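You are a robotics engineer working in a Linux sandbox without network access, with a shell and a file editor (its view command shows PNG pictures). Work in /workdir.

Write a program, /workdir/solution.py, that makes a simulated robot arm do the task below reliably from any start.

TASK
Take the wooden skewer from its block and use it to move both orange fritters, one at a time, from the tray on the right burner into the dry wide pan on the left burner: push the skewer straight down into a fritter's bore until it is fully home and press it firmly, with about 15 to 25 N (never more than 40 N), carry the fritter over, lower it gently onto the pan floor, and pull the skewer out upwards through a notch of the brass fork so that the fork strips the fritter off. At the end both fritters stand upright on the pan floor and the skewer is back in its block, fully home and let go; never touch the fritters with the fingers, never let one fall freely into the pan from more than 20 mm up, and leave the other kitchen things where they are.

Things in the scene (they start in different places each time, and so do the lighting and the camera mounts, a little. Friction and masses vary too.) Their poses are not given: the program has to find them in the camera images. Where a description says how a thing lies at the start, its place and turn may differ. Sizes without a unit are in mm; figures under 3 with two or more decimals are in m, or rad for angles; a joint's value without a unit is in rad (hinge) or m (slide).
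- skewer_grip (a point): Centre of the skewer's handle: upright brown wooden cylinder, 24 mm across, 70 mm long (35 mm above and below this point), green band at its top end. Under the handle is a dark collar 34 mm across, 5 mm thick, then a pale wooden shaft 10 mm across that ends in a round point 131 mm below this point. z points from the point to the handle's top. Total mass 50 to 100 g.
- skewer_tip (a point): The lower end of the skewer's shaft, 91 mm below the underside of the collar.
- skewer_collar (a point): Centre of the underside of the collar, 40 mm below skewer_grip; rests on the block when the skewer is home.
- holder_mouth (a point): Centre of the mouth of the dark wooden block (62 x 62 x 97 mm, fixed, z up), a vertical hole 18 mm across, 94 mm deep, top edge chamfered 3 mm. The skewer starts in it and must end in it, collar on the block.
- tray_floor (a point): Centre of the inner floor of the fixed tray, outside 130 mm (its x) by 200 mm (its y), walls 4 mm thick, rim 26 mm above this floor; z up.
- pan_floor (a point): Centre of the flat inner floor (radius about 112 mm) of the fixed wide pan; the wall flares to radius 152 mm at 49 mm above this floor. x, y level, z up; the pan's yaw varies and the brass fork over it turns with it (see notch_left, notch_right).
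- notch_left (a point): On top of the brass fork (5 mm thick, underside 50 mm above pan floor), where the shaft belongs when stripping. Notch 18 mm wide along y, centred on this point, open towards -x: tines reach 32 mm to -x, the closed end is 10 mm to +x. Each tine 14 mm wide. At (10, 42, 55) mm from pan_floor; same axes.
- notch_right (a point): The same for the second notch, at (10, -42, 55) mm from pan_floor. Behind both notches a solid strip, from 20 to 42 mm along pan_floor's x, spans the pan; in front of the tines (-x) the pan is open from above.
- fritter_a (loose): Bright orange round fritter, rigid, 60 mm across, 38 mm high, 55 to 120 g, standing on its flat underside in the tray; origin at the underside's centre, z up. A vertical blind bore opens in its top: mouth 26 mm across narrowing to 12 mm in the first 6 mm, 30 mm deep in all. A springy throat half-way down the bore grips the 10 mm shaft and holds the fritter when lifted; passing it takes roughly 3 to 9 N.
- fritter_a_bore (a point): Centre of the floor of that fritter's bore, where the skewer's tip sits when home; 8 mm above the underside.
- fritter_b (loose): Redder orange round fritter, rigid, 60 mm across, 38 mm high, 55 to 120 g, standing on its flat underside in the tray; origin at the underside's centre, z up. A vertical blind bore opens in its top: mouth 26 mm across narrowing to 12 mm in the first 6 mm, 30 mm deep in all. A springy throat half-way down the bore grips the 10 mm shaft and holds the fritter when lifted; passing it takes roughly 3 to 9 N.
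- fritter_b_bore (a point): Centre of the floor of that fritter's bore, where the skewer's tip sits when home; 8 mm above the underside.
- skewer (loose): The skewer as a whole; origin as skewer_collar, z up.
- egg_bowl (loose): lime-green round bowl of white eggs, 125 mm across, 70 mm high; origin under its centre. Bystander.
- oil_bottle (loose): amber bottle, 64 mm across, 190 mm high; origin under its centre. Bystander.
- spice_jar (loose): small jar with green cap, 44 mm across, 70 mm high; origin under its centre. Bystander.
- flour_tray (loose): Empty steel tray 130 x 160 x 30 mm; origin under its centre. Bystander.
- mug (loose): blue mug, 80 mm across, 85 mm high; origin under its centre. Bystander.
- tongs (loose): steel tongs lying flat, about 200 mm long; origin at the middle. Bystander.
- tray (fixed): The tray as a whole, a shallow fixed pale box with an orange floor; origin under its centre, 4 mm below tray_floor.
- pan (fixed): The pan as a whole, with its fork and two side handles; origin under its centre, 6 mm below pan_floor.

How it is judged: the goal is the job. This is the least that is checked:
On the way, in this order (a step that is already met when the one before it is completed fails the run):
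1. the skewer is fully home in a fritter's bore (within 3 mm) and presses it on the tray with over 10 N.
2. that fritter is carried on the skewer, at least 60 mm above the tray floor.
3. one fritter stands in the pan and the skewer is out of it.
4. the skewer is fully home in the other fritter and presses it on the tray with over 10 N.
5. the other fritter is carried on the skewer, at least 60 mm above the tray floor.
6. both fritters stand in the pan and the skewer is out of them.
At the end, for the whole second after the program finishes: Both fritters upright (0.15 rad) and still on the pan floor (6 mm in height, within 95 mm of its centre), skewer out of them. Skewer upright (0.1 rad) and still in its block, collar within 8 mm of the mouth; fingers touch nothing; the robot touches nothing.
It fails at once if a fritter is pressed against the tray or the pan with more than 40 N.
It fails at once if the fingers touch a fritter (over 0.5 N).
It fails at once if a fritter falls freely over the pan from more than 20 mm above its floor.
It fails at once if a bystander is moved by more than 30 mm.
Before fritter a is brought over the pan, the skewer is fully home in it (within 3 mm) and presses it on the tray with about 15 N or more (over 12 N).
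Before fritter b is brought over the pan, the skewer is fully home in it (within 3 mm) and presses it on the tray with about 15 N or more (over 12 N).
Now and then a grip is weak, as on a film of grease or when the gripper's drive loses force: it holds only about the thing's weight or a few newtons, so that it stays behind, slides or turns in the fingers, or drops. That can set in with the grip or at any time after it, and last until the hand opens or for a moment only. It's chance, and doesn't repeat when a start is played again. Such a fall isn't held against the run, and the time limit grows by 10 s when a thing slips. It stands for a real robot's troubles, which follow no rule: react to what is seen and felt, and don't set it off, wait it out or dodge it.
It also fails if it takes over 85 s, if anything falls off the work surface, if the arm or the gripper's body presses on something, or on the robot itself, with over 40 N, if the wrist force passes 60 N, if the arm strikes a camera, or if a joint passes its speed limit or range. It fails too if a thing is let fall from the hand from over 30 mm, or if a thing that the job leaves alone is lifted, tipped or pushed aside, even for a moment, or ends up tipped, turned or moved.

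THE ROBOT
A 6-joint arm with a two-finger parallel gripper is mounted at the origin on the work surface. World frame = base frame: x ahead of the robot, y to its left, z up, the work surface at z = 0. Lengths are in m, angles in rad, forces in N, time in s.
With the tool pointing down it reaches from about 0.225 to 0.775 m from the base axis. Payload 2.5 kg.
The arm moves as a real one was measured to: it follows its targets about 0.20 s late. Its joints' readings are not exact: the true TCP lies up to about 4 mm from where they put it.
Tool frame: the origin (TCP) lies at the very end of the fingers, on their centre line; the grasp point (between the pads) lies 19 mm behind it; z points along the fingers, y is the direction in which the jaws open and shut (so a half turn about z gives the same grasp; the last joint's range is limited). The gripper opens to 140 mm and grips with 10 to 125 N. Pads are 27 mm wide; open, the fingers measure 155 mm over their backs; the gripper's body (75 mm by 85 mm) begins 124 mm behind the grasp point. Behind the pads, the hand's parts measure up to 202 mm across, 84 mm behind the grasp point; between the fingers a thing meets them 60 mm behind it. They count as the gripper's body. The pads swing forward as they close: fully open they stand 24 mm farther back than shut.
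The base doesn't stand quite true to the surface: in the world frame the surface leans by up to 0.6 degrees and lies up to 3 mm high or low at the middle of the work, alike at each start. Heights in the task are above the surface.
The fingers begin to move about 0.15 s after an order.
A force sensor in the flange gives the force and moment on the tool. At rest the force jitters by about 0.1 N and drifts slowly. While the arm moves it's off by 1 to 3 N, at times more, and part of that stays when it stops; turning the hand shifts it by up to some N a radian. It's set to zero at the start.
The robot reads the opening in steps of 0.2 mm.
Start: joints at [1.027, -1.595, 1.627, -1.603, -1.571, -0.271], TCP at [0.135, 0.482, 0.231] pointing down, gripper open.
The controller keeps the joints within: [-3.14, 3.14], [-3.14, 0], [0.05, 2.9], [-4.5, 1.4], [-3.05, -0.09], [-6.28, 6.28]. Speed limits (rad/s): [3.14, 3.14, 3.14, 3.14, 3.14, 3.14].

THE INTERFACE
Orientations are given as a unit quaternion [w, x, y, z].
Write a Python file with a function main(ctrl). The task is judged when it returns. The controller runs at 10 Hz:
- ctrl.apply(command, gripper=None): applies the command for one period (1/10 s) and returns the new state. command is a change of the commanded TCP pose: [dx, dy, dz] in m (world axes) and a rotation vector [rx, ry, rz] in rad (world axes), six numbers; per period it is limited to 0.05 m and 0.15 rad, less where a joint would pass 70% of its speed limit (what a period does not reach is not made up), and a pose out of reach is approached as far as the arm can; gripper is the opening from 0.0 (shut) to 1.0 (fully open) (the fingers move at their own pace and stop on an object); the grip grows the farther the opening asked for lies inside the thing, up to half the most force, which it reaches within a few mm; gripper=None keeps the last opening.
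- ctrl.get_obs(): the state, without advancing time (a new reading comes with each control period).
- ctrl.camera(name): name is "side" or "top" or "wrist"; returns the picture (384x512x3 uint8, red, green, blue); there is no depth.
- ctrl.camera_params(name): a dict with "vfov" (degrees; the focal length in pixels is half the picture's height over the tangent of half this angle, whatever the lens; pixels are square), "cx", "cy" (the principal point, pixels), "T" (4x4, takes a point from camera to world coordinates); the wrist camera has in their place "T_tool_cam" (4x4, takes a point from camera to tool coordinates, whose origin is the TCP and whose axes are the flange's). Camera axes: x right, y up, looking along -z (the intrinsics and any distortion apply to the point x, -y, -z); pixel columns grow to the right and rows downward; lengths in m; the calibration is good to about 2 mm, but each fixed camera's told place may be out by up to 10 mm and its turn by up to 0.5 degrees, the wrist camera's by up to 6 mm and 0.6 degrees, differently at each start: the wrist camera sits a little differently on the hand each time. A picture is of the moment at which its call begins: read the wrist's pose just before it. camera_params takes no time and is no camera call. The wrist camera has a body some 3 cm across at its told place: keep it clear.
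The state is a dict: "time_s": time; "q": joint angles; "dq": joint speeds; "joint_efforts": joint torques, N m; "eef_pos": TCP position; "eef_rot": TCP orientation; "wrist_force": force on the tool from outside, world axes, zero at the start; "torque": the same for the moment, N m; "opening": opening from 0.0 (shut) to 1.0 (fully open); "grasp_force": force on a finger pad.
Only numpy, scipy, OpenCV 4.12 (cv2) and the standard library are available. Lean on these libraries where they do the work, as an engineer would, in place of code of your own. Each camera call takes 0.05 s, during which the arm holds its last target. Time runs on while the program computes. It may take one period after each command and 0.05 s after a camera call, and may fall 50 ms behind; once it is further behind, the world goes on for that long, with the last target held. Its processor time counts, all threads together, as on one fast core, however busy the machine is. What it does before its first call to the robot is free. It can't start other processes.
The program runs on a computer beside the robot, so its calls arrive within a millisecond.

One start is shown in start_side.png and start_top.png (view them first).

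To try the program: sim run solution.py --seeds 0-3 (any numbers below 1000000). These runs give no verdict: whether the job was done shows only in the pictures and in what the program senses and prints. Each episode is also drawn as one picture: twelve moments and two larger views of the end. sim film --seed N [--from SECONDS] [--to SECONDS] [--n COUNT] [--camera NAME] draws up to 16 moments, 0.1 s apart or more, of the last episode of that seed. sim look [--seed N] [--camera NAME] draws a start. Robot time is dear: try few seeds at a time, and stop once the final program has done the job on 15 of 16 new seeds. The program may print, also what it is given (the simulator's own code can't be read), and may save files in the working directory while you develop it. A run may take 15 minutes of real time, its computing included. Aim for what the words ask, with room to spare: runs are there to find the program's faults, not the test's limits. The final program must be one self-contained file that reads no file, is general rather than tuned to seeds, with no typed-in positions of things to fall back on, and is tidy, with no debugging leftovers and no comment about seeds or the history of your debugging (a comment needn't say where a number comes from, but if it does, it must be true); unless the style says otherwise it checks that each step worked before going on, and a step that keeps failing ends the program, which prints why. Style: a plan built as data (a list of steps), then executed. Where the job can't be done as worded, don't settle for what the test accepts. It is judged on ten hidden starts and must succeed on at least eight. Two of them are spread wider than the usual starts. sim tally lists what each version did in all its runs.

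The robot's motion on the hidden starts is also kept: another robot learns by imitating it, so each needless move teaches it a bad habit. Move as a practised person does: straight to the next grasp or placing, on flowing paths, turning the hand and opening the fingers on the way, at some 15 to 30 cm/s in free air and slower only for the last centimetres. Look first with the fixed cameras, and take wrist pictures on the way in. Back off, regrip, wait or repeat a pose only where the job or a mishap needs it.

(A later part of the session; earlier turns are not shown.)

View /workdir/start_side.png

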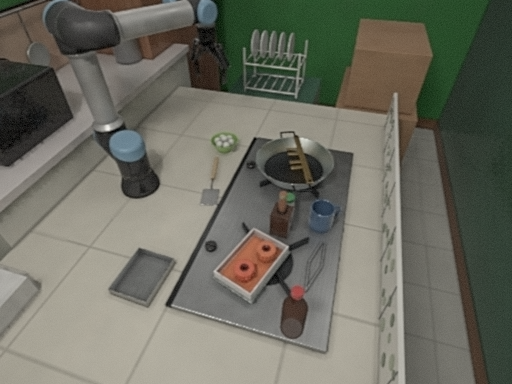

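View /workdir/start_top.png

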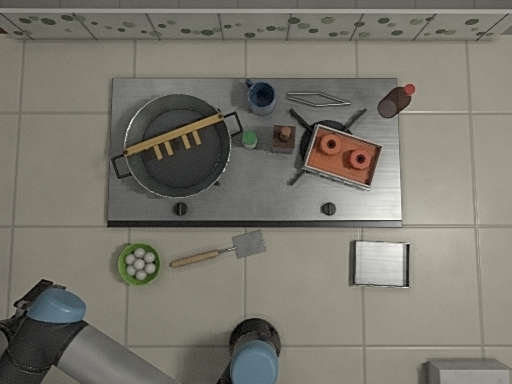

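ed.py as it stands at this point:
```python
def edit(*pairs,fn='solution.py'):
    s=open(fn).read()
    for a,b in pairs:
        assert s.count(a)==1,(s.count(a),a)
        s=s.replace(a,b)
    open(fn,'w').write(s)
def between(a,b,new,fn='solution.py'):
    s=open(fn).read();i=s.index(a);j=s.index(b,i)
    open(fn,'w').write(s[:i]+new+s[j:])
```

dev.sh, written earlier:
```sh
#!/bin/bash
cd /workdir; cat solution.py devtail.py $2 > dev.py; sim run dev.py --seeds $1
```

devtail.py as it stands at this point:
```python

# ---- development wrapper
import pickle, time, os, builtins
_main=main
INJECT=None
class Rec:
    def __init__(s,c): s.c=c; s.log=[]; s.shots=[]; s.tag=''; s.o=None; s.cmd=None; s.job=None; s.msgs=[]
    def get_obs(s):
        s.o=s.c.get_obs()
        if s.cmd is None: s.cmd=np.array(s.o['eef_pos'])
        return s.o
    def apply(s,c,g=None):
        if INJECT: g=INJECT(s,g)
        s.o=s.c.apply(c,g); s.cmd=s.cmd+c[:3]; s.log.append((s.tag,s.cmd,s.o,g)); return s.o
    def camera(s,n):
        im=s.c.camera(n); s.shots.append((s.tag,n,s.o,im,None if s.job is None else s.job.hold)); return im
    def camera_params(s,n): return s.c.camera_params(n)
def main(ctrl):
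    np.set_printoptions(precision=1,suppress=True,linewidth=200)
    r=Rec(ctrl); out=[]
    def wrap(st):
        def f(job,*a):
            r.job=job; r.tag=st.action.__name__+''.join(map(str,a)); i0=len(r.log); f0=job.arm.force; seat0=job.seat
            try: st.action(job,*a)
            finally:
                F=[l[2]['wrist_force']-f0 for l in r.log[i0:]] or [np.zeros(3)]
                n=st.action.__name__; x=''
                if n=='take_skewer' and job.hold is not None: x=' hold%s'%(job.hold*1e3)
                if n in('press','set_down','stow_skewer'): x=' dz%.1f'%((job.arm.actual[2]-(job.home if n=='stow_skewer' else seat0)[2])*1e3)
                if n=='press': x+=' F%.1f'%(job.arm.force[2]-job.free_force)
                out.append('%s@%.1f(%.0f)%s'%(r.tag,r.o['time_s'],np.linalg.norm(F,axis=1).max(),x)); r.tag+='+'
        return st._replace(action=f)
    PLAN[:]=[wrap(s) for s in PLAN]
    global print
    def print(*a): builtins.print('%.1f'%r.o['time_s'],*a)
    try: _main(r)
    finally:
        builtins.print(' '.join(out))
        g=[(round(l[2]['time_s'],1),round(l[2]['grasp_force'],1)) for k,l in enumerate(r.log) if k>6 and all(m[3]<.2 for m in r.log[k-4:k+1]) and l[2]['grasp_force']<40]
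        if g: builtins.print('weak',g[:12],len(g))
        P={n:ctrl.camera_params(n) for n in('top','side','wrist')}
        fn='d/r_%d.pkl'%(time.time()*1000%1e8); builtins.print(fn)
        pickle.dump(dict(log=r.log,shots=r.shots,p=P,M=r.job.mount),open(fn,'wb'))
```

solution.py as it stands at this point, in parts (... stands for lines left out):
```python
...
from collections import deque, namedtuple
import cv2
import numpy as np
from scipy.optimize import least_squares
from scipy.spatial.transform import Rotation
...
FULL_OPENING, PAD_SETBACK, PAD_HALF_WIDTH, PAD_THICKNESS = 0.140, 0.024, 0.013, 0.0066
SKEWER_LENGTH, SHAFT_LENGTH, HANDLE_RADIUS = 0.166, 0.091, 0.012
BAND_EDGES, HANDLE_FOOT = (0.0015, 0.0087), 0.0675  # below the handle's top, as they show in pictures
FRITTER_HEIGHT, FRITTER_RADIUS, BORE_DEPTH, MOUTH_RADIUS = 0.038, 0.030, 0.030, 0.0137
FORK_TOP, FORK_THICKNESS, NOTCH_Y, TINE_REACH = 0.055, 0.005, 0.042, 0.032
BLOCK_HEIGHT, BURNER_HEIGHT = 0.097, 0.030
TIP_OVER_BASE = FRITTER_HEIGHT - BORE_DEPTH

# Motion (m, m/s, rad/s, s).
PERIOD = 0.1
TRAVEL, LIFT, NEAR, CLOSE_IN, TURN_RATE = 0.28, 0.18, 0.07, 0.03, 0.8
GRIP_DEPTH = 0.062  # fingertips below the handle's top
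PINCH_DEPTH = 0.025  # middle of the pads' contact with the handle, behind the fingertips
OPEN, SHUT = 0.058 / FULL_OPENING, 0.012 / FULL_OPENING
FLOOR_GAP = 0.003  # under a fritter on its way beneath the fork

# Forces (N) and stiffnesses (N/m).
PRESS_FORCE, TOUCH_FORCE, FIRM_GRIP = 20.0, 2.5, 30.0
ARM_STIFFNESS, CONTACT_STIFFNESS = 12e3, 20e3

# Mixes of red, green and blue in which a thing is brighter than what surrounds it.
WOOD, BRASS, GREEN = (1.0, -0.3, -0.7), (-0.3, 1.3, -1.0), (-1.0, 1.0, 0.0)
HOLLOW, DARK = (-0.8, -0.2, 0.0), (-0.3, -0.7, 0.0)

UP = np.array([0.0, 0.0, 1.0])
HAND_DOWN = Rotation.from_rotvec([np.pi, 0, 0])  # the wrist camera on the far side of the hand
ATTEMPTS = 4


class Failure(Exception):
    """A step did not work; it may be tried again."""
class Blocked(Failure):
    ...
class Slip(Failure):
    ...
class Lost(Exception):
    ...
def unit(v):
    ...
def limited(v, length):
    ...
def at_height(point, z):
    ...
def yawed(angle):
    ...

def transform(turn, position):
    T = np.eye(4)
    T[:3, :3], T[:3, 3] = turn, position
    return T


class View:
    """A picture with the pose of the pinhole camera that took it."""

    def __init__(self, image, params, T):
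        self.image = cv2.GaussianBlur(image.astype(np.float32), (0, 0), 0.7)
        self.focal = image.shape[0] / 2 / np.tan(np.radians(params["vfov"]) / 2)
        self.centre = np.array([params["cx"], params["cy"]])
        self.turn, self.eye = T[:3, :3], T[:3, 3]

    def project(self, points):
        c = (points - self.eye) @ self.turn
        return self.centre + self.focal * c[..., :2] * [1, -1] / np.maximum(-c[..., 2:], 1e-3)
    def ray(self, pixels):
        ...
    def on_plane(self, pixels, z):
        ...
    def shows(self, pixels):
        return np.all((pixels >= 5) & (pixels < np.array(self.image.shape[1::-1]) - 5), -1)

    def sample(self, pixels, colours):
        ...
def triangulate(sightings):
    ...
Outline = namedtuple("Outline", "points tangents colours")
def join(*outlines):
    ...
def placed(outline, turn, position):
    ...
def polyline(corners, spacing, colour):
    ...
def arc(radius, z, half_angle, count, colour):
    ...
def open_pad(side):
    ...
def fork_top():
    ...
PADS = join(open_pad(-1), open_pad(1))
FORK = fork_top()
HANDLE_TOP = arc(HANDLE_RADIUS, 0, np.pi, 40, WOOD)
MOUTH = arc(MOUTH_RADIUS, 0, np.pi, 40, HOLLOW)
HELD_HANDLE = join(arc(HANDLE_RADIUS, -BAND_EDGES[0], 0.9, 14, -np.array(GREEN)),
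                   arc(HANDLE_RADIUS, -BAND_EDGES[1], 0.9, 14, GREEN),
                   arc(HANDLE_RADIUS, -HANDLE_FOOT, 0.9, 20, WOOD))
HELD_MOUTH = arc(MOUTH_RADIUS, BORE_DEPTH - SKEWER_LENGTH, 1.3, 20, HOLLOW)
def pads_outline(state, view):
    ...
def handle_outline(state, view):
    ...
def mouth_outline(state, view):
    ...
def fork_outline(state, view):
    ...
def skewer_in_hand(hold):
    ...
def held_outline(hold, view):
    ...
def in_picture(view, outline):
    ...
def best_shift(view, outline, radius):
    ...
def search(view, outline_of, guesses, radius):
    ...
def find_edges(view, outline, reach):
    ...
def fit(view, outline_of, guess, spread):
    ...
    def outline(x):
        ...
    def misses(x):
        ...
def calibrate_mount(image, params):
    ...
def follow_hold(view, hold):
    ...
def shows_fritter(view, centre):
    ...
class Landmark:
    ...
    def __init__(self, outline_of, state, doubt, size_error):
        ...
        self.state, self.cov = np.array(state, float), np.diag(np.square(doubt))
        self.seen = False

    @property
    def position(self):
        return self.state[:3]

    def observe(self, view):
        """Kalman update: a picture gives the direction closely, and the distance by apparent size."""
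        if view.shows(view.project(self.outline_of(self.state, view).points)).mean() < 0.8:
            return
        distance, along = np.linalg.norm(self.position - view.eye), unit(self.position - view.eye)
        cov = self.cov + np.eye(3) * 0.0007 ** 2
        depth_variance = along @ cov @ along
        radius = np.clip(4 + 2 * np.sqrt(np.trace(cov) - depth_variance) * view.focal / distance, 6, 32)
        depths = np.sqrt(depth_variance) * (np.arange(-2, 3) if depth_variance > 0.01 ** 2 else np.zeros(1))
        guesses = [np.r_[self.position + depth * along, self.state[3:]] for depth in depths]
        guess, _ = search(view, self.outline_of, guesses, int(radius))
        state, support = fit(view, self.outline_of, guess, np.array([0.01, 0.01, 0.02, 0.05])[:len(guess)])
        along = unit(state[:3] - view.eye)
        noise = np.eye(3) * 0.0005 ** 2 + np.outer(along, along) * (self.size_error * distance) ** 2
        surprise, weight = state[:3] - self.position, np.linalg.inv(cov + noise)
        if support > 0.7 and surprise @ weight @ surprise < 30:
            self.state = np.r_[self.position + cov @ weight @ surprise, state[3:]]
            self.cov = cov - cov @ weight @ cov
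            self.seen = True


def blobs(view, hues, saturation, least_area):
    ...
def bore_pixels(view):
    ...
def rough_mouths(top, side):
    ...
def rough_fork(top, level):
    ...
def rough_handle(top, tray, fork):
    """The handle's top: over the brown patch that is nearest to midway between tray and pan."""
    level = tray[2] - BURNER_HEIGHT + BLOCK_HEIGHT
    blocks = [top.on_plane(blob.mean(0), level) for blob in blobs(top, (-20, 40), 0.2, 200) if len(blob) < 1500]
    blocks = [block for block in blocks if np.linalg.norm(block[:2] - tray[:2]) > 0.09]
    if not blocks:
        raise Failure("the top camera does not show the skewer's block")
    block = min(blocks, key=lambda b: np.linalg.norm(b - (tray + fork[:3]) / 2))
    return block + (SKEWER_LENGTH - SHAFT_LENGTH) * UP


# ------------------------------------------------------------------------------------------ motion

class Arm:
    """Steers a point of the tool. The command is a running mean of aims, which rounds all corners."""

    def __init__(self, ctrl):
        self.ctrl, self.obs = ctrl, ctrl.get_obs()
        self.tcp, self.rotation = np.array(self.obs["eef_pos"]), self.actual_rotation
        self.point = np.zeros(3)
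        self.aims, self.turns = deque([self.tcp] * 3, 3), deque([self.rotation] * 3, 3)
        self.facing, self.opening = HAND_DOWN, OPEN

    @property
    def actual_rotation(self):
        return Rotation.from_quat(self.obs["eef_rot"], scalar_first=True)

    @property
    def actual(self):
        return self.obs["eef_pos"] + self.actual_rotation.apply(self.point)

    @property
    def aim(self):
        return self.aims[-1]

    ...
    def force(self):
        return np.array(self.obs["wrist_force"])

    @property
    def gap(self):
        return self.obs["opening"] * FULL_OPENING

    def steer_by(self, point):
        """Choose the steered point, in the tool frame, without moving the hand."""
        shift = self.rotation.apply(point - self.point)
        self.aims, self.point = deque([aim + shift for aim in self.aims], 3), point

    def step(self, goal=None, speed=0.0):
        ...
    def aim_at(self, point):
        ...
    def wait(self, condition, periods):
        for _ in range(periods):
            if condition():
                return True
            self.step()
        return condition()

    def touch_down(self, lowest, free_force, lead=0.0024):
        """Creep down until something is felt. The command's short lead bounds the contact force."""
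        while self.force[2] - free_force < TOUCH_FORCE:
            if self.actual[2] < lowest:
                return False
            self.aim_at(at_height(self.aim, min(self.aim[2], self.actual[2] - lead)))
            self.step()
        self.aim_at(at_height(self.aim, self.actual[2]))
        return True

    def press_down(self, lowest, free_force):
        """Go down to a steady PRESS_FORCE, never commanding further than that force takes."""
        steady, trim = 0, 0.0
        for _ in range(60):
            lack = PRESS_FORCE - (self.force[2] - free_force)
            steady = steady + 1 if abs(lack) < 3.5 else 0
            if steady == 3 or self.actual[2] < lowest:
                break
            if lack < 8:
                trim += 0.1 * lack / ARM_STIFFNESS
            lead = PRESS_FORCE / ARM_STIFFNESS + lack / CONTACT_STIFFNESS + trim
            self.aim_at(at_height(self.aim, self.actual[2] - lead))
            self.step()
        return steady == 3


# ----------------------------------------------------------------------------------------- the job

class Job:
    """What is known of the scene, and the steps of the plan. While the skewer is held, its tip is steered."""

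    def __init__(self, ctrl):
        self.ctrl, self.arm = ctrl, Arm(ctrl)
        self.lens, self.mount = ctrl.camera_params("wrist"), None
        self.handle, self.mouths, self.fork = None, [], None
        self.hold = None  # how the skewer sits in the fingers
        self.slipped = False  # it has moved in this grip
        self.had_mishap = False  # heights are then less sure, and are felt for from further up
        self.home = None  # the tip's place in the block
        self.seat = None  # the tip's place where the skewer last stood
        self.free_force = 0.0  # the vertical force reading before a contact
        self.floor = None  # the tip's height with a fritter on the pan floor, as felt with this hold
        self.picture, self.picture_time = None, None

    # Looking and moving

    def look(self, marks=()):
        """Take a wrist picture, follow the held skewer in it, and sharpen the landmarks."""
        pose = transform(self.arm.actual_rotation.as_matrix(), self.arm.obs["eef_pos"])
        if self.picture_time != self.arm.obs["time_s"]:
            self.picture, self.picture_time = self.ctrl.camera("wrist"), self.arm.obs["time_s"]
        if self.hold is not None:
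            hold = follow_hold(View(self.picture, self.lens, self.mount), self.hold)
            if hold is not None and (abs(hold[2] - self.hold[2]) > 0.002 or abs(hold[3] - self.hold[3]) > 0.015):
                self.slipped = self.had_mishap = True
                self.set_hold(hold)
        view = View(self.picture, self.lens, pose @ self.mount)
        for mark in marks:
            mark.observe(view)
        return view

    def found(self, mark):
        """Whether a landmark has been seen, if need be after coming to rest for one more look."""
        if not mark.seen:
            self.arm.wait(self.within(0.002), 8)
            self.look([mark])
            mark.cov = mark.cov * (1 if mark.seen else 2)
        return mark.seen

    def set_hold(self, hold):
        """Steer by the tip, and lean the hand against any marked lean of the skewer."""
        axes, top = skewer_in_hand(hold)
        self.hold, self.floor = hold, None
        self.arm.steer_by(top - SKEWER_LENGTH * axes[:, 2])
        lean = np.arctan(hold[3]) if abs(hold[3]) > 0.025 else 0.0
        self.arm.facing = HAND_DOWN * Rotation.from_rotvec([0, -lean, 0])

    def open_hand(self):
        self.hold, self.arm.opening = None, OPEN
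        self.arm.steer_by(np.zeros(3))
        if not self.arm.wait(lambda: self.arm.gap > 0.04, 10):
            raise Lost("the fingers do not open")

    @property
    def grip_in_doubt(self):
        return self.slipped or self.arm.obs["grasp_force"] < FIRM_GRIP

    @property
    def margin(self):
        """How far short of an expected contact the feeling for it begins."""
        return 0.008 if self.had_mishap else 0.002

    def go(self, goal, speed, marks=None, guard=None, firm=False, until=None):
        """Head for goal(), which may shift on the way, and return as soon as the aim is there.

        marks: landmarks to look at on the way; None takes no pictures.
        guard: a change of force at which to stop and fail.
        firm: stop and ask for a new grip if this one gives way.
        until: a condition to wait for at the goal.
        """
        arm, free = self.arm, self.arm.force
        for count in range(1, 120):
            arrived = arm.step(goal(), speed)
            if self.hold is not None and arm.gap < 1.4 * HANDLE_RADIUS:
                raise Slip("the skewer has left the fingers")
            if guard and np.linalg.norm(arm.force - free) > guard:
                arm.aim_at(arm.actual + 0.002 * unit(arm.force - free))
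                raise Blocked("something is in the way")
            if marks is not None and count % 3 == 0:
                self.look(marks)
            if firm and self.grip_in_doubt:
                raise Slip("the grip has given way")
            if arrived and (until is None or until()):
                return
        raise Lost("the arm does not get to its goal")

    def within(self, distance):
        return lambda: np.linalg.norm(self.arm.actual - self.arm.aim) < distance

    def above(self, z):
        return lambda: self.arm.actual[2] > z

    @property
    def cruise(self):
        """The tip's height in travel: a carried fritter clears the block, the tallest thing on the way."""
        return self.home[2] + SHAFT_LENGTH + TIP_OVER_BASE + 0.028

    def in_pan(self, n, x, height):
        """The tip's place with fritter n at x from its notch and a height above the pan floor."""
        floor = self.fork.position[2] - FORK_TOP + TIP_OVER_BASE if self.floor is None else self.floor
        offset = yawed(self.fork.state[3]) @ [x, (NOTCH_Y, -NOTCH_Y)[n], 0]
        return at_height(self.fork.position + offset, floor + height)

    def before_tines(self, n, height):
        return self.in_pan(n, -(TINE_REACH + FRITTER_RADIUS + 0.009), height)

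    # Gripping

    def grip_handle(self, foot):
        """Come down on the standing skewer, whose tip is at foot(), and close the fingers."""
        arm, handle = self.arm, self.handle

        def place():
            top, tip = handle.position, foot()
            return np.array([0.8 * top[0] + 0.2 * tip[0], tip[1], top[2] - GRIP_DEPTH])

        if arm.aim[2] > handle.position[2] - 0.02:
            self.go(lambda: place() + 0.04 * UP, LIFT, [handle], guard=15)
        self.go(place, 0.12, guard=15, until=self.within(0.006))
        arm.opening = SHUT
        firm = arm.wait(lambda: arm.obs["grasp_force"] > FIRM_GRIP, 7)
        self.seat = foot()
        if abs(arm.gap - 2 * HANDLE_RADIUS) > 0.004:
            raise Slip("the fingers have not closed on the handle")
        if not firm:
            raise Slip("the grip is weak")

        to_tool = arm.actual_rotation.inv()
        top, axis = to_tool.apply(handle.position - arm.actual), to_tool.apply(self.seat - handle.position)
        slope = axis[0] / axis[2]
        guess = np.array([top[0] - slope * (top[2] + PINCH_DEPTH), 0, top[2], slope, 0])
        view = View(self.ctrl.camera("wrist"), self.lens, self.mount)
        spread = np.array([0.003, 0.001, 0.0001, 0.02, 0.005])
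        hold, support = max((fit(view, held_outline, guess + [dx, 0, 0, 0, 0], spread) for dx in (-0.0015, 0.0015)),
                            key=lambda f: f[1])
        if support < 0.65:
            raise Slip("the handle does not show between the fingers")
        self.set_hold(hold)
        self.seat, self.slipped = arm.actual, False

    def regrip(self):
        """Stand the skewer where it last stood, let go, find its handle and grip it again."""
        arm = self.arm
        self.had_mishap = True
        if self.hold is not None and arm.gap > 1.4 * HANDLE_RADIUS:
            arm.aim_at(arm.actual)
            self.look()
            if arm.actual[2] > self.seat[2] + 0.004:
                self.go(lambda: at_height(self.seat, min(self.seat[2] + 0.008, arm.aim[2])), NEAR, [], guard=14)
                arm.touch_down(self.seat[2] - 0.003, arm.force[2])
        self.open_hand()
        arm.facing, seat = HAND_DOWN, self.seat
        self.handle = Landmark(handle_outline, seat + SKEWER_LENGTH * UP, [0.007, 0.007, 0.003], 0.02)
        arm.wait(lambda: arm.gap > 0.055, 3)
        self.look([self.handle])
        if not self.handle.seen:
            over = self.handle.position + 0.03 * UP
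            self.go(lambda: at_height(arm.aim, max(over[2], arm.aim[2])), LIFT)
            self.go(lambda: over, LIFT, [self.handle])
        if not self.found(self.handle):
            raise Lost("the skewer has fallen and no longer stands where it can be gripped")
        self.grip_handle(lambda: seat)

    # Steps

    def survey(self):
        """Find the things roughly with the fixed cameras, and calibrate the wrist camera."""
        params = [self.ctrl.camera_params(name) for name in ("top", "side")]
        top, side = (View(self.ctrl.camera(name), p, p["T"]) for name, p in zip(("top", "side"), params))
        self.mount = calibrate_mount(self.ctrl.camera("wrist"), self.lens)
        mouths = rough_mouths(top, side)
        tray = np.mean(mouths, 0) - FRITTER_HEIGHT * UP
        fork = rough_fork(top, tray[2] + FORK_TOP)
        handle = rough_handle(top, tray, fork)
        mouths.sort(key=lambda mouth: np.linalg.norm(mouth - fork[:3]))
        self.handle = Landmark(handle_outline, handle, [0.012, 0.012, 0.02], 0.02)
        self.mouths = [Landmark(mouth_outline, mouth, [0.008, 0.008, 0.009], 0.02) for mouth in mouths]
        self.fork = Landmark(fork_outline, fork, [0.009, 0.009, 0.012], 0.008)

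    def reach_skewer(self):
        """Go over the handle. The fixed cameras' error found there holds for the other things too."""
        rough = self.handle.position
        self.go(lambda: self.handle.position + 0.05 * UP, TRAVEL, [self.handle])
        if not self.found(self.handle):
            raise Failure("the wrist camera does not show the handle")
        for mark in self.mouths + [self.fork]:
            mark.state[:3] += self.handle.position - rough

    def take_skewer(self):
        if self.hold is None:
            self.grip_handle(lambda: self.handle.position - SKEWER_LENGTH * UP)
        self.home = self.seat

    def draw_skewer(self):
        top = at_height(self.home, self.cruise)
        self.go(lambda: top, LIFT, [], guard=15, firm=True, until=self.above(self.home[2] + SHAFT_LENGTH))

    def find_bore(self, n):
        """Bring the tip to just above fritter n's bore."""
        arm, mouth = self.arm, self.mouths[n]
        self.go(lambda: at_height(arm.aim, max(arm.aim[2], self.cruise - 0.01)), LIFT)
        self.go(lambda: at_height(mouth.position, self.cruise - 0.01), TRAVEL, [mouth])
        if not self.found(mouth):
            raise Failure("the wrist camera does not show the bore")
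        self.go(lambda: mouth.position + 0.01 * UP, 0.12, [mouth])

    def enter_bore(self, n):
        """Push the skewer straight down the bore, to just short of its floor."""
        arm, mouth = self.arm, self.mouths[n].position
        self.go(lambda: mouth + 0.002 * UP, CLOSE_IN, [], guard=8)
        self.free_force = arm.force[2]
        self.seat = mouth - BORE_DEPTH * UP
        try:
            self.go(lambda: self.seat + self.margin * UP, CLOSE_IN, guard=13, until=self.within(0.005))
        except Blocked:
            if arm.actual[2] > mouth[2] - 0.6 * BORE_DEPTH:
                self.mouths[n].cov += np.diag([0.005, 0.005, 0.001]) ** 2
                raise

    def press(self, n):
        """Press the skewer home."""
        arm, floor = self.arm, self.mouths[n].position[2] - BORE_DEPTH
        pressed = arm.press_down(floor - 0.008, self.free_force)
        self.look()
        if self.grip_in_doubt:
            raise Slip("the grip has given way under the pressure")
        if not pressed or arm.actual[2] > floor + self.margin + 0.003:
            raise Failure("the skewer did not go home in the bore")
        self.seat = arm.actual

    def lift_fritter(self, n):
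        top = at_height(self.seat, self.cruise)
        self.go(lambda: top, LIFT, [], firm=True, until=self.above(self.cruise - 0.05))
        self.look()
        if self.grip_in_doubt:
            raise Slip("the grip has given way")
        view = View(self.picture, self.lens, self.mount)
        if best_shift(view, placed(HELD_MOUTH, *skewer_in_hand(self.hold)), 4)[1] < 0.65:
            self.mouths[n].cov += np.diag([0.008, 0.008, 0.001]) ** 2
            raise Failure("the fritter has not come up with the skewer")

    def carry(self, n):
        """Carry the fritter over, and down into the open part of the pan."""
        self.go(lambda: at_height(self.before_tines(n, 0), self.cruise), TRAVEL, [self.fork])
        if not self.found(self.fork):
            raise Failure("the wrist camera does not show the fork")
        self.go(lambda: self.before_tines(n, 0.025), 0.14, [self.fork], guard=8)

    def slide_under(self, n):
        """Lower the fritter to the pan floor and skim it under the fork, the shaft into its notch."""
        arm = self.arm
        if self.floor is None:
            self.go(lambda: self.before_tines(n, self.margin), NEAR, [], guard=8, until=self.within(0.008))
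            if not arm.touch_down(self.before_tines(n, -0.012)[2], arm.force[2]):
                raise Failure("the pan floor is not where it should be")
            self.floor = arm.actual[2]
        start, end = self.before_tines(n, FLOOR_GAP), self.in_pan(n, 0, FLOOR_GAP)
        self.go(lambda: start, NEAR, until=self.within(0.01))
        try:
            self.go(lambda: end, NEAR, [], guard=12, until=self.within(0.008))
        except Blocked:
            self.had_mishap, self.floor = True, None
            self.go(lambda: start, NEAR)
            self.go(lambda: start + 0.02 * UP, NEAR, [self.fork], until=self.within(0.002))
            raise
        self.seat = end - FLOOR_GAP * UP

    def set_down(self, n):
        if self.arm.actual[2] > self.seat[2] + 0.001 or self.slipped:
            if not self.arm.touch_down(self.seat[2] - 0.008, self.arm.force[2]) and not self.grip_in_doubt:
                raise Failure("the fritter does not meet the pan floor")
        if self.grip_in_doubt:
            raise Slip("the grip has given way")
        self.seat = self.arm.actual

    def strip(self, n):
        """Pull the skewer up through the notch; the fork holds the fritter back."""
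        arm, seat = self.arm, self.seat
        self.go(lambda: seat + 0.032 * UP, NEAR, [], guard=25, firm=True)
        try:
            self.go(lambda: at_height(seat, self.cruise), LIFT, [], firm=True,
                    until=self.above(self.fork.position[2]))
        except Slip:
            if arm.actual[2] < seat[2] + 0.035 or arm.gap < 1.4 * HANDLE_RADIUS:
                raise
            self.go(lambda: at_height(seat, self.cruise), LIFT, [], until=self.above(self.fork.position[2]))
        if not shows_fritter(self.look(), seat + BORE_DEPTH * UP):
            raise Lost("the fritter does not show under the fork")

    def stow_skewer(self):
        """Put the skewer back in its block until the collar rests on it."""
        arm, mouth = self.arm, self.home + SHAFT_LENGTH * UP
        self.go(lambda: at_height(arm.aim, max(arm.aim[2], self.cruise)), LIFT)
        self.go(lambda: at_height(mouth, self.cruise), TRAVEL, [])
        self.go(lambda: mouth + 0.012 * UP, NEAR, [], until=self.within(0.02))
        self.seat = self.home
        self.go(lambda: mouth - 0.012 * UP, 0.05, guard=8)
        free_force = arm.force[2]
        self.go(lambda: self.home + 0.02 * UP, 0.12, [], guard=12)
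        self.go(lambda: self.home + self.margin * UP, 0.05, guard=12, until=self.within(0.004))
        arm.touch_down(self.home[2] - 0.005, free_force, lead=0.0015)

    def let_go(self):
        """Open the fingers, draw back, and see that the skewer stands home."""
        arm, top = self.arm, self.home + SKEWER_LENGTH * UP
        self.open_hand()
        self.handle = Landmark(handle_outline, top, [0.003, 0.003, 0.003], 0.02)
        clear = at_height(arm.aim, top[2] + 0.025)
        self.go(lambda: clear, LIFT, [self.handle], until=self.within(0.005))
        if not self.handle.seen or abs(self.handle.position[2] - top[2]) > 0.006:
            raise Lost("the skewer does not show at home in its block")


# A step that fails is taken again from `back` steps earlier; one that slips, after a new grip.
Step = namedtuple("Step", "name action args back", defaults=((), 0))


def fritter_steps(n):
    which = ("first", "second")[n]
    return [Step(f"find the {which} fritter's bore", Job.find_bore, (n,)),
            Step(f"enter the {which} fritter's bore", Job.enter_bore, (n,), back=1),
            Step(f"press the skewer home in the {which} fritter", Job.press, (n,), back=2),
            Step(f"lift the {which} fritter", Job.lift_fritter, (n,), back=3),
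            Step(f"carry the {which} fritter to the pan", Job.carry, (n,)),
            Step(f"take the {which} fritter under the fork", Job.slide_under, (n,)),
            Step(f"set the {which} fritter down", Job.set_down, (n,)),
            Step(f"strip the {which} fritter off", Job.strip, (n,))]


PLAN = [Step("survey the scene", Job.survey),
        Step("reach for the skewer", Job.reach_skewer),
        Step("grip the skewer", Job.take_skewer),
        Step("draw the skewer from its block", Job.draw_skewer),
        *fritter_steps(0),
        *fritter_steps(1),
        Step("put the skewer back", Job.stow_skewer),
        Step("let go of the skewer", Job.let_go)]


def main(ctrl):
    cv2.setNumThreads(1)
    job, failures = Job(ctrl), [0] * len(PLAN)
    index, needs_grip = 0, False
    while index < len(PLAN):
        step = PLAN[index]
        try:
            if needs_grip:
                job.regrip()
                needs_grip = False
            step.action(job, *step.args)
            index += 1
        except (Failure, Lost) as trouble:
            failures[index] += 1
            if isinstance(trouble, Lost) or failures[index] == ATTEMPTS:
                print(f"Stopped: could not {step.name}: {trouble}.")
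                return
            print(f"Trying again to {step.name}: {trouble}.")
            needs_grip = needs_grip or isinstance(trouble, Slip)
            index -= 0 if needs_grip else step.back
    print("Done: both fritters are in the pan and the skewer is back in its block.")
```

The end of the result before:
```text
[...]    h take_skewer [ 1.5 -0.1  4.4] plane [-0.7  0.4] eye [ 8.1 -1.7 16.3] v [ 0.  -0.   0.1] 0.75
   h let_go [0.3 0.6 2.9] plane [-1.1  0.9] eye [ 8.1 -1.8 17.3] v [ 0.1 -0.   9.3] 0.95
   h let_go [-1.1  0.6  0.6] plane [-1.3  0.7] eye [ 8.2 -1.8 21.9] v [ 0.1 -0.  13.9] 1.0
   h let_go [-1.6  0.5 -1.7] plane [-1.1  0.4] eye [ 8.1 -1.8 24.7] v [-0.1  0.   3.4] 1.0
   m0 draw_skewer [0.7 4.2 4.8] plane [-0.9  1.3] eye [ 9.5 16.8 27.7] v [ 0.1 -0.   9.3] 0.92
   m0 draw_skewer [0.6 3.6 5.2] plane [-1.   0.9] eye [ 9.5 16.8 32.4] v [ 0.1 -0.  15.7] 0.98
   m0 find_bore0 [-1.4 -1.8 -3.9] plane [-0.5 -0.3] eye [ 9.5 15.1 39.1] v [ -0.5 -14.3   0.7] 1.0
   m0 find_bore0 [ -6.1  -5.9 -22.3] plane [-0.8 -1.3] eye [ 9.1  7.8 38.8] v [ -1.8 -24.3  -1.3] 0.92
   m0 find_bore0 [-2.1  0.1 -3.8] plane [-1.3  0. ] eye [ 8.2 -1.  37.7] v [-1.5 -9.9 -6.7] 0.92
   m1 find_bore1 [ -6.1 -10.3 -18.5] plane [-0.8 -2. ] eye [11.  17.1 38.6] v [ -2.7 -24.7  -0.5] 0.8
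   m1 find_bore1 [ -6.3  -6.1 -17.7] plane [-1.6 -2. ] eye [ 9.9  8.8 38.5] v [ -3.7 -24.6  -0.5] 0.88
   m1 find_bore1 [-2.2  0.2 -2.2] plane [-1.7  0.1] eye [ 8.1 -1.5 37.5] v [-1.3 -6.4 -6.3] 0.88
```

```bash
cd /workdir; python3 - <<'E'
from ed import *
edit(("GRIP_DEPTH = 0.062","GRIP_DEPTH = 0.059"),
('''    def observe(self, view):''','''    def lies_in(self, view):
        return view.shows(view.project(self.outline_of(self.state, view).points)).mean() > 0.8

    def observe(self, view):'''),
('''        if view.shows(view.project(self.outline_of(self.state, view).points)).mean() < 0.8:
''','''        if not self.lies_in(view):
'''),
('support > 0.7 and','support > 0.65 and'),
('''class View:
    """A picture with the pose of the pinhole camera that took it."""

    def __init__(self, image, params, T):
        self.image = cv2.GaussianBlur(image.astype(np.float32), (0, 0), 0.7)
        self.focal = image.shape[0] / 2''','''class View:
    """A pinhole camera at a pose, with the picture it took there, if any."""

    def __init__(self, image, params, T):
        self.image = None if image is None else cv2.GaussianBlur(image.astype(np.float32), (0, 0), 0.7)
        self.focal = PICTURE_SIZE[1] / 2'''),
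('np.array(self.image.shape[1::-1]) - 5','PICTURE_SIZE - 5'),
('UP = np.array([0.0, 0.0, 1.0])','PICTURE_SIZE = np.array([512, 384])\nUP = np.array([0.0, 0.0, 1.0])'),
('''    @property
    def aim(self):''','''    @property
    def pose(self):
        return transform(self.actual_rotation.as_matrix(), self.obs["eef_pos"])

    @property
    def aim(self):'''),
('''        self.facing, self.opening = HAND_DOWN, OPEN
''','''        self.facing, self.opening = HAND_DOWN, OPEN
        self.tared = np.zeros(3)
'''),
('''        return np.array(self.obs["wrist_force"])
''','''        """The force on the tool since the last tare."""
        return self.obs["wrist_force"] - self.tared
'''),
('''    def steer_by(''','''    def tare(self):
        self.tared = np.array(self.obs["wrist_force"])

    def steer_by('''),
('lowest, free_force, lead=','lowest, lead='),
('self.force[2] - free_force < TOUCH','self.force[2] < TOUCH'),
('def press_down(self, lowest, free_force)','def press_down(self, lowest)'),
('(self.force[2] - free_force)','self.force[2]'),
)
between('class Job:','# A step that fails','''class Job:
    """What is known of the scene, and the steps of the plan. While the skewer is held, its tip is steered."""

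    def __init__(self, ctrl):
        self.ctrl, self.arm = ctrl, Arm(ctrl)
        self.lens, self.mount = ctrl.camera_params("wrist"), None
        self.picture, self.picture_time = None, -1.0
        self.handle, self.mouths, self.fork = None, [], None
        self.hold = None  # how the skewer sits in the fingers
        self.slipped = False  # it has moved in this grip
        self.had_mishap = False  # heights are then less sure, and are felt for from further up
        self.home = None  # the tip's place in the block
        self.seat = None  # the tip's place where the skewer can be stood for a new grip
        self.felt = {}  # the tip's height in a fritter on the "tray" and the "pan", as felt with this hold

    # Looking

    def look(self, marks=()):
        """Take a wrist picture, follow the held skewer in it, and sharpen the landmarks."""
        if self.picture_time != self.arm.obs["time_s"]:
            self.picture, self.picture_time = self.ctrl.camera("wrist"), self.arm.obs["time_s"]
        if self.hold is not None:
            hold = follow_hold(View(self.picture, self.lens, self.mount), self.hold)
            if hold is not None and (abs(hold[2] - self.hold[2]) > 0.002 or abs(hold[3] - self.hold[3]) > 0.015):
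                self.slipped = self.had_mishap = True
                self.set_hold(hold)
        view = View(self.picture, self.lens, self.arm.pose @ self.mount)
        for mark in marks:
            mark.observe(view)
        return view

    def picture_due(self, marks):
        """Pictures come often with a landmark in sight or a failing grip, else just to watch the grip."""
        age, holding = self.arm.obs["time_s"] - self.picture_time, self.hold is not None
        camera = View(None, self.lens, self.arm.pose @ self.mount)
        if holding and self.grip_in_doubt or any(mark.lies_in(camera) for mark in marks):
            return age > 2 * PERIOD
        return holding and age > 3 * PERIOD

    def found(self, mark):
        """Whether a landmark has been seen, if need be after coming to rest for one more look."""
        if not mark.seen:
            self.arm.wait(self.within(0.002), 8)
            self.look([mark])
        if not mark.seen:
            mark.cov *= 2
        return mark.seen

    # Moving

    def go(self, goal, speed, marks=None, guard=None, firm=False, until=None):
        """Head for goal(), which may shift on the way, and return as soon as the aim is there.

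        marks: landmarks to look at on the way; None takes no pictures.
        guard: a force at which to stop and fail.
        firm: stop and ask for a new grip if this one gives way.
        until: a condition to wait for at the goal.
        """
        arm = self.arm
        for _ in range(120):
            arrived = arm.step(goal(), speed)
            if self.hold is not None and self.hand_empty:
                raise Slip("the skewer has left the fingers")
            if guard and np.linalg.norm(arm.force) > guard:
                arm.aim_at(arm.actual + 0.002 * unit(arm.force))
                raise Blocked("something is in the way")
            if marks is not None and self.picture_due(marks):
                self.look(marks)
            if firm and self.grip_in_doubt:
                raise Slip("the grip has given way")
            if arrived and (until is None or until()):
                return
        raise Lost("the arm does not get to its goal")

    def travel(self, place, marks):
        """Go to above place() at cruising height, rising first whenever the tip is too low."""
        def goal():
            return at_height(place() if self.arm.aim[2] > self.cruise - 0.012 else self.arm.aim, self.cruise)

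        self.go(goal, TRAVEL, marks, until=lambda: np.linalg.norm((self.arm.aim - place())[:2]) < 0.005)
        self.arm.tare()

    def within(self, distance):
        return lambda: np.linalg.norm(self.arm.actual - self.arm.aim) < distance

    def above(self, z):
        return lambda: self.arm.actual[2] > z

    @property
    def cruise(self):
        """The tip's height in travel: a carried fritter clears the block, the tallest thing on the way."""
        return self.home[2] + SHAFT_LENGTH + TIP_OVER_BASE + 0.028

    def margin(self, sure):
        """How far short of an expected contact the feeling for it begins."""
        return 0.002 if sure else 0.008 if self.had_mishap else 0.003

    def in_bore(self, n):
        """The tip's place when it is home in fritter n on the tray."""
        mouth = self.mouths[n].position
        return at_height(mouth, self.felt.get("tray", mouth[2] - BORE_DEPTH))

    def in_pan(self, n, x, height):
        """The tip's place with fritter n at x from its notch and a height above the pan floor."""
        floor = self.felt.get("pan", self.fork.position[2] - FORK_TOP + TIP_OVER_BASE)
        offset = yawed(self.fork.state[3]) @ [x, (NOTCH_Y, -NOTCH_Y)[n], 0]
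        return at_height(self.fork.position + offset, floor + height)

    def before_tines(self, n, height):
        return self.in_pan(n, -(TINE_REACH + FRITTER_RADIUS + 0.009), height)

    # Gripping

    @property
    def hand_empty(self):
        return self.arm.gap < 1.4 * HANDLE_RADIUS

    @property
    def grip_in_doubt(self):
        return self.slipped or self.arm.obs["grasp_force"] < FIRM_GRIP

    def check_grip(self):
        self.look()
        if self.grip_in_doubt:
            raise Slip("the grip has given way")

    def set_hold(self, hold):
        """Steer by the tip, and lean the hand against any marked lean of the skewer."""
        axes, top = skewer_in_hand(hold)
        self.hold, self.felt = hold, {}
        self.arm.steer_by(top - SKEWER_LENGTH * axes[:, 2])
        lean = np.arctan(hold[3]) if abs(hold[3]) > 0.025 else 0.0
        self.arm.facing = HAND_DOWN * Rotation.from_rotvec([0, -lean, 0])

    def open_hand(self):
        self.hold, self.arm.opening = None, OPEN
        self.arm.steer_by(np.zeros(3))
        if not self.arm.wait(lambda: self.arm.gap > 0.04, 10):
            raise Lost("the fingers do not open")

    def grip_handle(self, tip=None):
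        """Come down on the standing skewer and grip it. Unless its tip's place is given, it is upright."""
        arm, handle = self.arm, self.handle

        def foot():
            return handle.position - SKEWER_LENGTH * UP if tip is None else tip

        def place():
            top = handle.position
            return np.array([0.8 * top[0] + 0.2 * foot()[0], foot()[1], top[2] - GRIP_DEPTH])

        arm.tare()
        if arm.aim[2] > handle.position[2] - 0.02:
            self.go(lambda: place() + 0.03 * UP, LIFT, [handle], guard=15)
        self.go(place, 0.12, guard=15, until=self.within(0.006))
        arm.opening = SHUT
        firm = arm.wait(lambda: arm.obs["grasp_force"] > FIRM_GRIP, 7)
        self.seat = foot()
        if abs(arm.gap - 2 * HANDLE_RADIUS) > 0.004:
            raise Slip("the fingers have not closed on the handle")
        if not firm:
            raise Slip("the grip is weak")

        to_tool = arm.actual_rotation.inv()
        top, axis = to_tool.apply(handle.position - arm.actual), to_tool.apply(self.seat - handle.position)
        slope = axis[0] / axis[2]
        guess = np.array([top[0] - slope * (top[2] + PINCH_DEPTH), 0, top[2], slope, 0])
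        self.look()
        view = View(self.picture, self.lens, self.mount)
        spread = np.array([0.003, 0.001, 0.0001, 0.02, 0.005])
        hold, support = max((fit(view, held_outline, guess + [dx, 0, 0, 0, 0], spread) for dx in (-0.0015, 0.0015)),
                            key=lambda f: f[1])
        if support < 0.65:
            raise Slip("the handle does not show between the fingers")
        self.set_hold(hold)
        self.seat, self.slipped = arm.actual, False

    def regrip(self):
        """Stand the skewer on its seat, let go, find its handle and grip it again."""
        arm, tip, doubt = self.arm, self.seat, [0.007, 0.007, 0.003]
        top, self.had_mishap = tip + SKEWER_LENGTH * UP, True
        arm.aim_at(arm.actual)
        if self.hold is not None and not self.hand_empty:
            self.look()
            if arm.actual[2] > tip[2] + 0.004:
                arm.wait(self.within(0.002), 4)
                arm.tare()
                self.go(lambda: at_height(tip, min(tip[2] + 0.008, arm.aim[2])), NEAR, [], guard=14)
                arm.touch_down(tip[2] - 0.003)
        elif self.hold is not None and np.linalg.norm((arm.actual - tip)[:2]) > 0.02:
            # It has dropped on the way, and may have landed upright in its fritter.
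            top = at_height(arm.actual, self.home[2] + SKEWER_LENGTH + BURNER_HEIGHT / 2)
            tip, doubt = None, [0.025, 0.025, 0.012]
        self.open_hand()
        arm.facing = HAND_DOWN
        self.handle = Landmark(handle_outline, top, doubt, 0.025)
        arm.wait(lambda: arm.gap > 0.055, 3)
        self.look([self.handle])
        if not self.handle.seen:
            over = top + 0.05 * UP
            self.go(lambda: at_height(arm.aim, max(over[2], arm.aim[2])), LIFT)
            self.go(lambda: over, LIFT, [self.handle])
        if not self.found(self.handle):
            raise Lost("the skewer has fallen over and cannot be gripped from above")
        self.grip_handle(tip)

    # Steps

    def survey(self):
        """Find the things roughly with the fixed cameras, and calibrate the wrist camera."""
        params = {name: self.ctrl.camera_params(name) for name in ("top", "side")}
        top, side = (View(self.ctrl.camera(name), p, p["T"]) for name, p in params.items())
        self.mount = calibrate_mount(self.ctrl.camera("wrist"), self.lens)
        mouths = rough_mouths(top, side)
        tray = np.mean(mouths, 0) - FRITTER_HEIGHT * UP
        fork = rough_fork(top, tray[2] + FORK_TOP)
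        handle = rough_handle(top, tray, fork)
        mouths.sort(key=lambda mouth: np.linalg.norm(mouth - fork[:3]))
        self.handle = Landmark(handle_outline, handle, [0.012, 0.012, 0.02], 0.025)
        self.mouths = [Landmark(mouth_outline, mouth, [0.007, 0.007, 0.005], 0.035) for mouth in mouths]
        self.fork = Landmark(fork_outline, fork, [0.009, 0.009, 0.008], 0.008)

    def reach_skewer(self):
        """Go over the handle. The fixed cameras' error found there holds for the other things too."""
        rough = self.handle.position
        self.go(lambda: self.handle.position + 0.05 * UP, TRAVEL, [self.handle])
        if not self.found(self.handle):
            raise Failure("the wrist camera does not show the handle")
        for mark in self.mouths + [self.fork]:
            mark.state[:3] += self.handle.position - rough

    def take_skewer(self):
        if self.hold is None:
            self.grip_handle()
        self.home = self.seat

    def draw_skewer(self):
        top = at_height(self.home, self.cruise)
        self.go(lambda: top, LIFT, [], guard=20, firm=True, until=self.above(self.home[2] + SHAFT_LENGTH))

    def find_bore(self, n):
        """Bring the tip to just above fritter n's bore."""
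        mouth = self.mouths[n]
        self.travel(lambda: mouth.position, [mouth])
        if not self.found(mouth):
            raise Failure("the wrist camera does not show the bore")
        self.go(lambda: self.in_bore(n) + (BORE_DEPTH + 0.01) * UP, 0.12, [mouth])

    def enter_bore(self, n):
        """Push the skewer straight down the bore, to just short of its floor."""
        arm, seat = self.arm, self.in_bore(n)
        self.go(lambda: seat + BORE_DEPTH * UP, CLOSE_IN, [], guard=10)
        arm.tare()
        self.seat = seat
        try:
            self.go(lambda: seat + self.margin("tray" in self.felt) * UP, CLOSE_IN, guard=13,
                    until=self.within(0.005))
        except Blocked:
            if arm.actual[2] > seat[2] + 0.4 * BORE_DEPTH:
                self.mouths[n].cov += np.diag([0.005, 0.005, 0.001]) ** 2
                raise

    def press(self):
        """Press the skewer home."""
        arm = self.arm
        pressed = arm.press_down(self.seat[2] - 0.012)
        self.check_grip()
        if not pressed or arm.actual[2] > self.seat[2] + self.margin(False) + 0.003:
            raise Failure("the skewer did not go home in the bore")
        self.seat = arm.actual + PRESS_FORCE / CONTACT_STIFFNESS * UP
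        self.felt["tray"] = self.seat[2]

    def lift_fritter(self, n):
        top = at_height(self.seat, self.cruise)
        self.go(lambda: top, LIFT, [], firm=True, until=self.above(self.cruise - 0.05))
        self.check_grip()
        view = View(self.picture, self.lens, self.mount)
        if best_shift(view, placed(HELD_MOUTH, *skewer_in_hand(self.hold)), 4)[1] < 0.55:
            self.mouths[n].cov += np.diag([0.008, 0.008, 0.001]) ** 2
            raise Failure("the fritter has not come up with the skewer")

    def carry(self, n):
        """Carry the fritter over, and down into the open part of the pan."""
        self.travel(lambda: self.before_tines(n, 0), [self.fork])
        if not self.found(self.fork):
            raise Failure("the wrist camera does not show the fork")
        self.go(lambda: self.before_tines(n, 0.025), 0.14, [self.fork], guard=10)

    def lower(self, n):
        """Lower the fritter to the pan floor in front of the tines, feeling for the floor if it is unknown."""
        arm = self.arm
        if np.linalg.norm((arm.aim - self.before_tines(n, 0))[:2]) > 0.01:
            self.carry(n)
        if arm.aim[2] > self.before_tines(n, 0.01)[2]:
            self.go(lambda: self.before_tines(n, self.margin(False) if "pan" not in self.felt else FLOOR_GAP),
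                    NEAR, [], guard=10, until=self.within(0.01))
            arm.tare()
        self.seat = self.before_tines(n, 0)
        if "pan" not in self.felt:
            touched = arm.touch_down(self.seat[2] - 0.012)
            if touched:
                self.seat = arm.actual
            self.check_grip()
            if not touched:
                raise Failure("the pan floor is not where it should be")
            self.felt["pan"] = self.seat[2]

    def slide_under(self, n):
        """Skim the fritter along the floor under the fork, so that the shaft goes into its notch."""
        arm = self.arm
        self.felt.setdefault("pan", self.seat[2])
        start, end = at_height(arm.aim, self.felt["pan"] + FLOOR_GAP), self.in_pan(n, 0, FLOOR_GAP)
        try:
            self.go(lambda: start, NEAR)
            self.go(lambda: end, NEAR, [], guard=14, firm=True, until=self.within(0.008))
        except Slip:
            self.seat = at_height(arm.actual, self.seat[2])
            raise
        except Blocked:
            self.go(lambda: self.before_tines(n, FLOOR_GAP), NEAR)
            self.go(lambda: self.before_tines(n, 0.02), NEAR, [self.fork], until=self.within(0.002))
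            self.felt.pop("pan", None)
            raise
        self.seat = end - FLOOR_GAP * UP

    def set_down(self):
        arm = self.arm
        touched = arm.touch_down(self.seat[2] - 0.006)
        self.check_grip()
        if not touched:
            raise Failure("the fritter does not meet the pan floor")
        self.seat = arm.actual

    def strip(self):
        """Pull the skewer up through the notch; the fork holds the fritter back."""
        arm, seat = self.arm, self.seat
        top, clear = at_height(seat, self.cruise), self.above(self.fork.position[2])
        self.go(lambda: seat + 0.032 * UP, NEAR, [], guard=25, firm=True)
        try:
            self.go(lambda: top, LIFT, [], firm=True, until=clear)
        except Slip:
            if arm.actual[2] < seat[2] + 0.035 or self.hand_empty:
                raise
            self.go(lambda: top, LIFT, [], until=clear)
        if not shows_fritter(self.look(), seat + BORE_DEPTH * UP):
            raise Lost("the fritter does not show under the fork")

    def stow_skewer(self):
        """Put the skewer back in its block until the collar rests on it."""
        arm, mouth = self.arm, self.home + SHAFT_LENGTH * UP
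        if arm.aim[2] > mouth[2] or np.linalg.norm((arm.aim - mouth)[:2]) > 0.01:
            self.travel(lambda: mouth, [])
            self.go(lambda: mouth + 0.012 * UP, NEAR, [], until=self.within(0.02))
            arm.tare()
            try:
                self.go(lambda: mouth - 0.012 * UP, 0.05, guard=10)
            except Blocked:
                self.go(lambda: mouth + 0.02 * UP, NEAR, [])
                raise
            self.seat = self.home
            self.go(lambda: self.home + 0.02 * UP, 0.12, [], guard=14)
        self.go(lambda: at_height(self.home, min(arm.aim[2], self.home[2] + self.margin(not self.had_mishap))),
                0.05, guard=14, until=self.within(0.004))
        arm.touch_down(self.home[2] - 0.005, lead=0.0015)

    def let_go(self):
        """Open the fingers, draw back, and see that the skewer stands home."""
        arm, top = self.arm, self.home + SKEWER_LENGTH * UP
        self.open_hand()
        self.handle = Landmark(handle_outline, top, [0.003, 0.003, 0.003], 0.025)
        clear = at_height(arm.aim, top[2] + 0.025)
        self.go(lambda: clear, LIFT, [self.handle], until=self.within(0.005))
        if not self.handle.seen or self.handle.position[2] > top[2] + 0.008:
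            raise Lost("the skewer does not show at home in its block")


''')
edit(('Job.press, (n,), back=2','Job.press, back=2'),
('''            Step(f"take the {which} fritter under the fork", Job.slide_under, (n,)),
''','''            Step(f"lower the {which} fritter", Job.lower, (n,)),
            Step(f"take the {which} fritter under the fork", Job.slide_under, (n,), back=1),
'''),('Job.set_down, (n,)','Job.set_down'),('Job.strip, (n,)','Job.strip'))
edit(("f0=job.arm.force;","f0=job.arm.obs['wrist_force'];"),("(job.arm.force[2]-job.free_force)","job.arm.force[2]"),
("if n=='press': x+=","if n=='lower': x=' dz%.1f'%((job.seat[2]-job.fork.position[2]+.047)*1e3)\n                if n=='press': x+="),fn='devtail.py')
E
./dev.sh 13-16
```

```text
seed 13: ran (36.51 s, 0.06 s of it while the program computed)
  peaks (forces smoothed over 0.04 s; joint_speed as a share of its limit): {'wrist_N': 21.66, 'joint_speed': 0.24}
  printed:
    35.2 Done: both fritters are in the pan and the skewer is back in its block.
    survey@0.0(0) reach_skewer@2.4(5) take_skewer@4.0(11) hold[ -1.   -0.3 -58.6   4.2   3.8] draw_skewer@5.0(8) find_bore0@6.5(2) enter_bore0@8.0(3) press@9.3(20) dz-3.0 F21.5 lift_fritter0@10.0(24) carry0@12.7(3) lower0@14.2(7) dz-2.6 slide_under0@15.8(8) set_down@16.2(4) dz-0.0 strip@17.2(7) find_bore1@20.3(2) enter_bore1@21.9(3) press@22.8(19) dz-0.1 F21.6 lift_fritter1@23.4(25) carry1@26.2(2) lower1@26.8(0) dz-2.1 slide_under1@28.3(1) set_down@28.7(8) dz0.2 strip@29.8(11) stow_skewer@33.9(6) dz0.1 let_go@35.2(7)
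    d/r_20712529.pkl
seed 14: ran (36.55 s, 0.05 s of it while the program computed)
  peaks (forces smoothed over 0.04 s; joint_speed as a share of its limit): {'wrist_N': 21.32, 'joint_speed': 0.22}
  printed:
    35.2 Done: both fritters are in the pan and the skewer is back in its block.
    survey@0.0(0) reach_skewer@2.9(2) take_skewer@4.5(9) hold[ -0.5  -0.1 -58.7   1.3  -0.1] draw_skewer@5.5(6) find_bore0@6.8(2) enter_bore0@8.3(4) press@9.4(18) dz-1.7 F21.2 lift_fritter0@10.1(24) carry0@12.7(2) lower0@14.4(8) dz-4.7 slide_under0@16.0(9) set_down@16.4(5) dz-0.2 strip@17.4(7) find_bore1@20.5(2) enter_bore1@22.1(3) press@23.1(17) dz-0.4 F19.8 lift_fritter1@23.8(22) carry1@26.4(2) lower1@26.9(1) dz-5.0 slide_under1@28.5(1) set_down@28.9(7) dz0.1 strip@29.9(9) stow_skewer@33.9(7) dz0.0 let_go@35.2(6)
    d/r_20708872.pkl
seed 15: ran (37.55 s)
  peaks (forces smoothed over 0.04 s; joint_speed as a share of its limit): {'wrist_N': 19.46, 'joint_speed': 0.24}
  printed:
    36.2 Done: both fritters are in the pan and the skewer is back in its block.
    survey@0.0(0) reach_skewer@2.4(3) take_skewer@3.9(11) hold[ -0.7  -0.4 -58.7  -7.1  -0.8] draw_skewer@4.8(8) find_bore0@6.7(3) enter_bore0@8.3(2) press@9.4(17) dz-0.2 F19.7 lift_fritter0@10.1(22) carry0@13.0(2) lower0@14.9(8) dz-5.0 slide_under0@16.4(9) set_down@16.9(7) dz0.0 strip@17.9(9) find_bore1@21.1(1) enter_bore1@22.6(2) press@23.8(17) dz-0.2 F19.1 lift_fritter1@24.4(22) carry1@27.4(2) lower1@28.1(2) dz-5.1 slide_under1@29.6(1) set_down@29.9(9) dz0.2 strip@31.0(12) stow_skewer@35.0(6) dz0.1 let_go@36.2(7)
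    d/r_20758765.pkl
seed 16: ran (37.2 s)
  peaks (forces smoothed over 0.04 s; joint_speed as a share of its limit): {'wrist_N': 20.26, 'joint_speed': 0.24}
  printed:
    35.9 Done: both fritters are in the pan and the skewer is back in its block.
    survey@0.0(0) reach_skewer@2.5(6) take_skewer@4.1(10) hold[ -0.2  -0.5 -58.6  -3.1   2. ] draw_skewer@5.0(7) find_bore0@6.8(2) enter_bore0@8.3(3) press@9.7(19) dz-2.8 F20.8 lift_fritter0@10.3(24) carry0@13.2(2) lower0@14.8(6) dz-3.8 slide_under0@16.4(7) set_down@16.8(5) dz-0.1 strip@17.9(7) find_bore1@21.0(2) enter_bore1@22.6(3) press@23.6(17) dz-0.2 F19.7 lift_fritter1@24.3(22) carry1@27.2(2) lower1@27.8(1) dz-3.9 slide_under1@29.3(1) set_down@29.7(7) dz0.2 strip@30.8(10) stow_skewer@34.6(6) dz0.1 let_go@35.9(7)
    d/r_20714880.pkl
seed 13 drawn, picture: /workdir/pics/film_18_13.png
seed 14 drawn, picture: /workdir/pics/film_18_14.png
seed 15 drawn, picture: /workdir/pics/film_18_15.png
seed 16 drawn, picture: /workdir/pics/film_18_16.png
4 run
```

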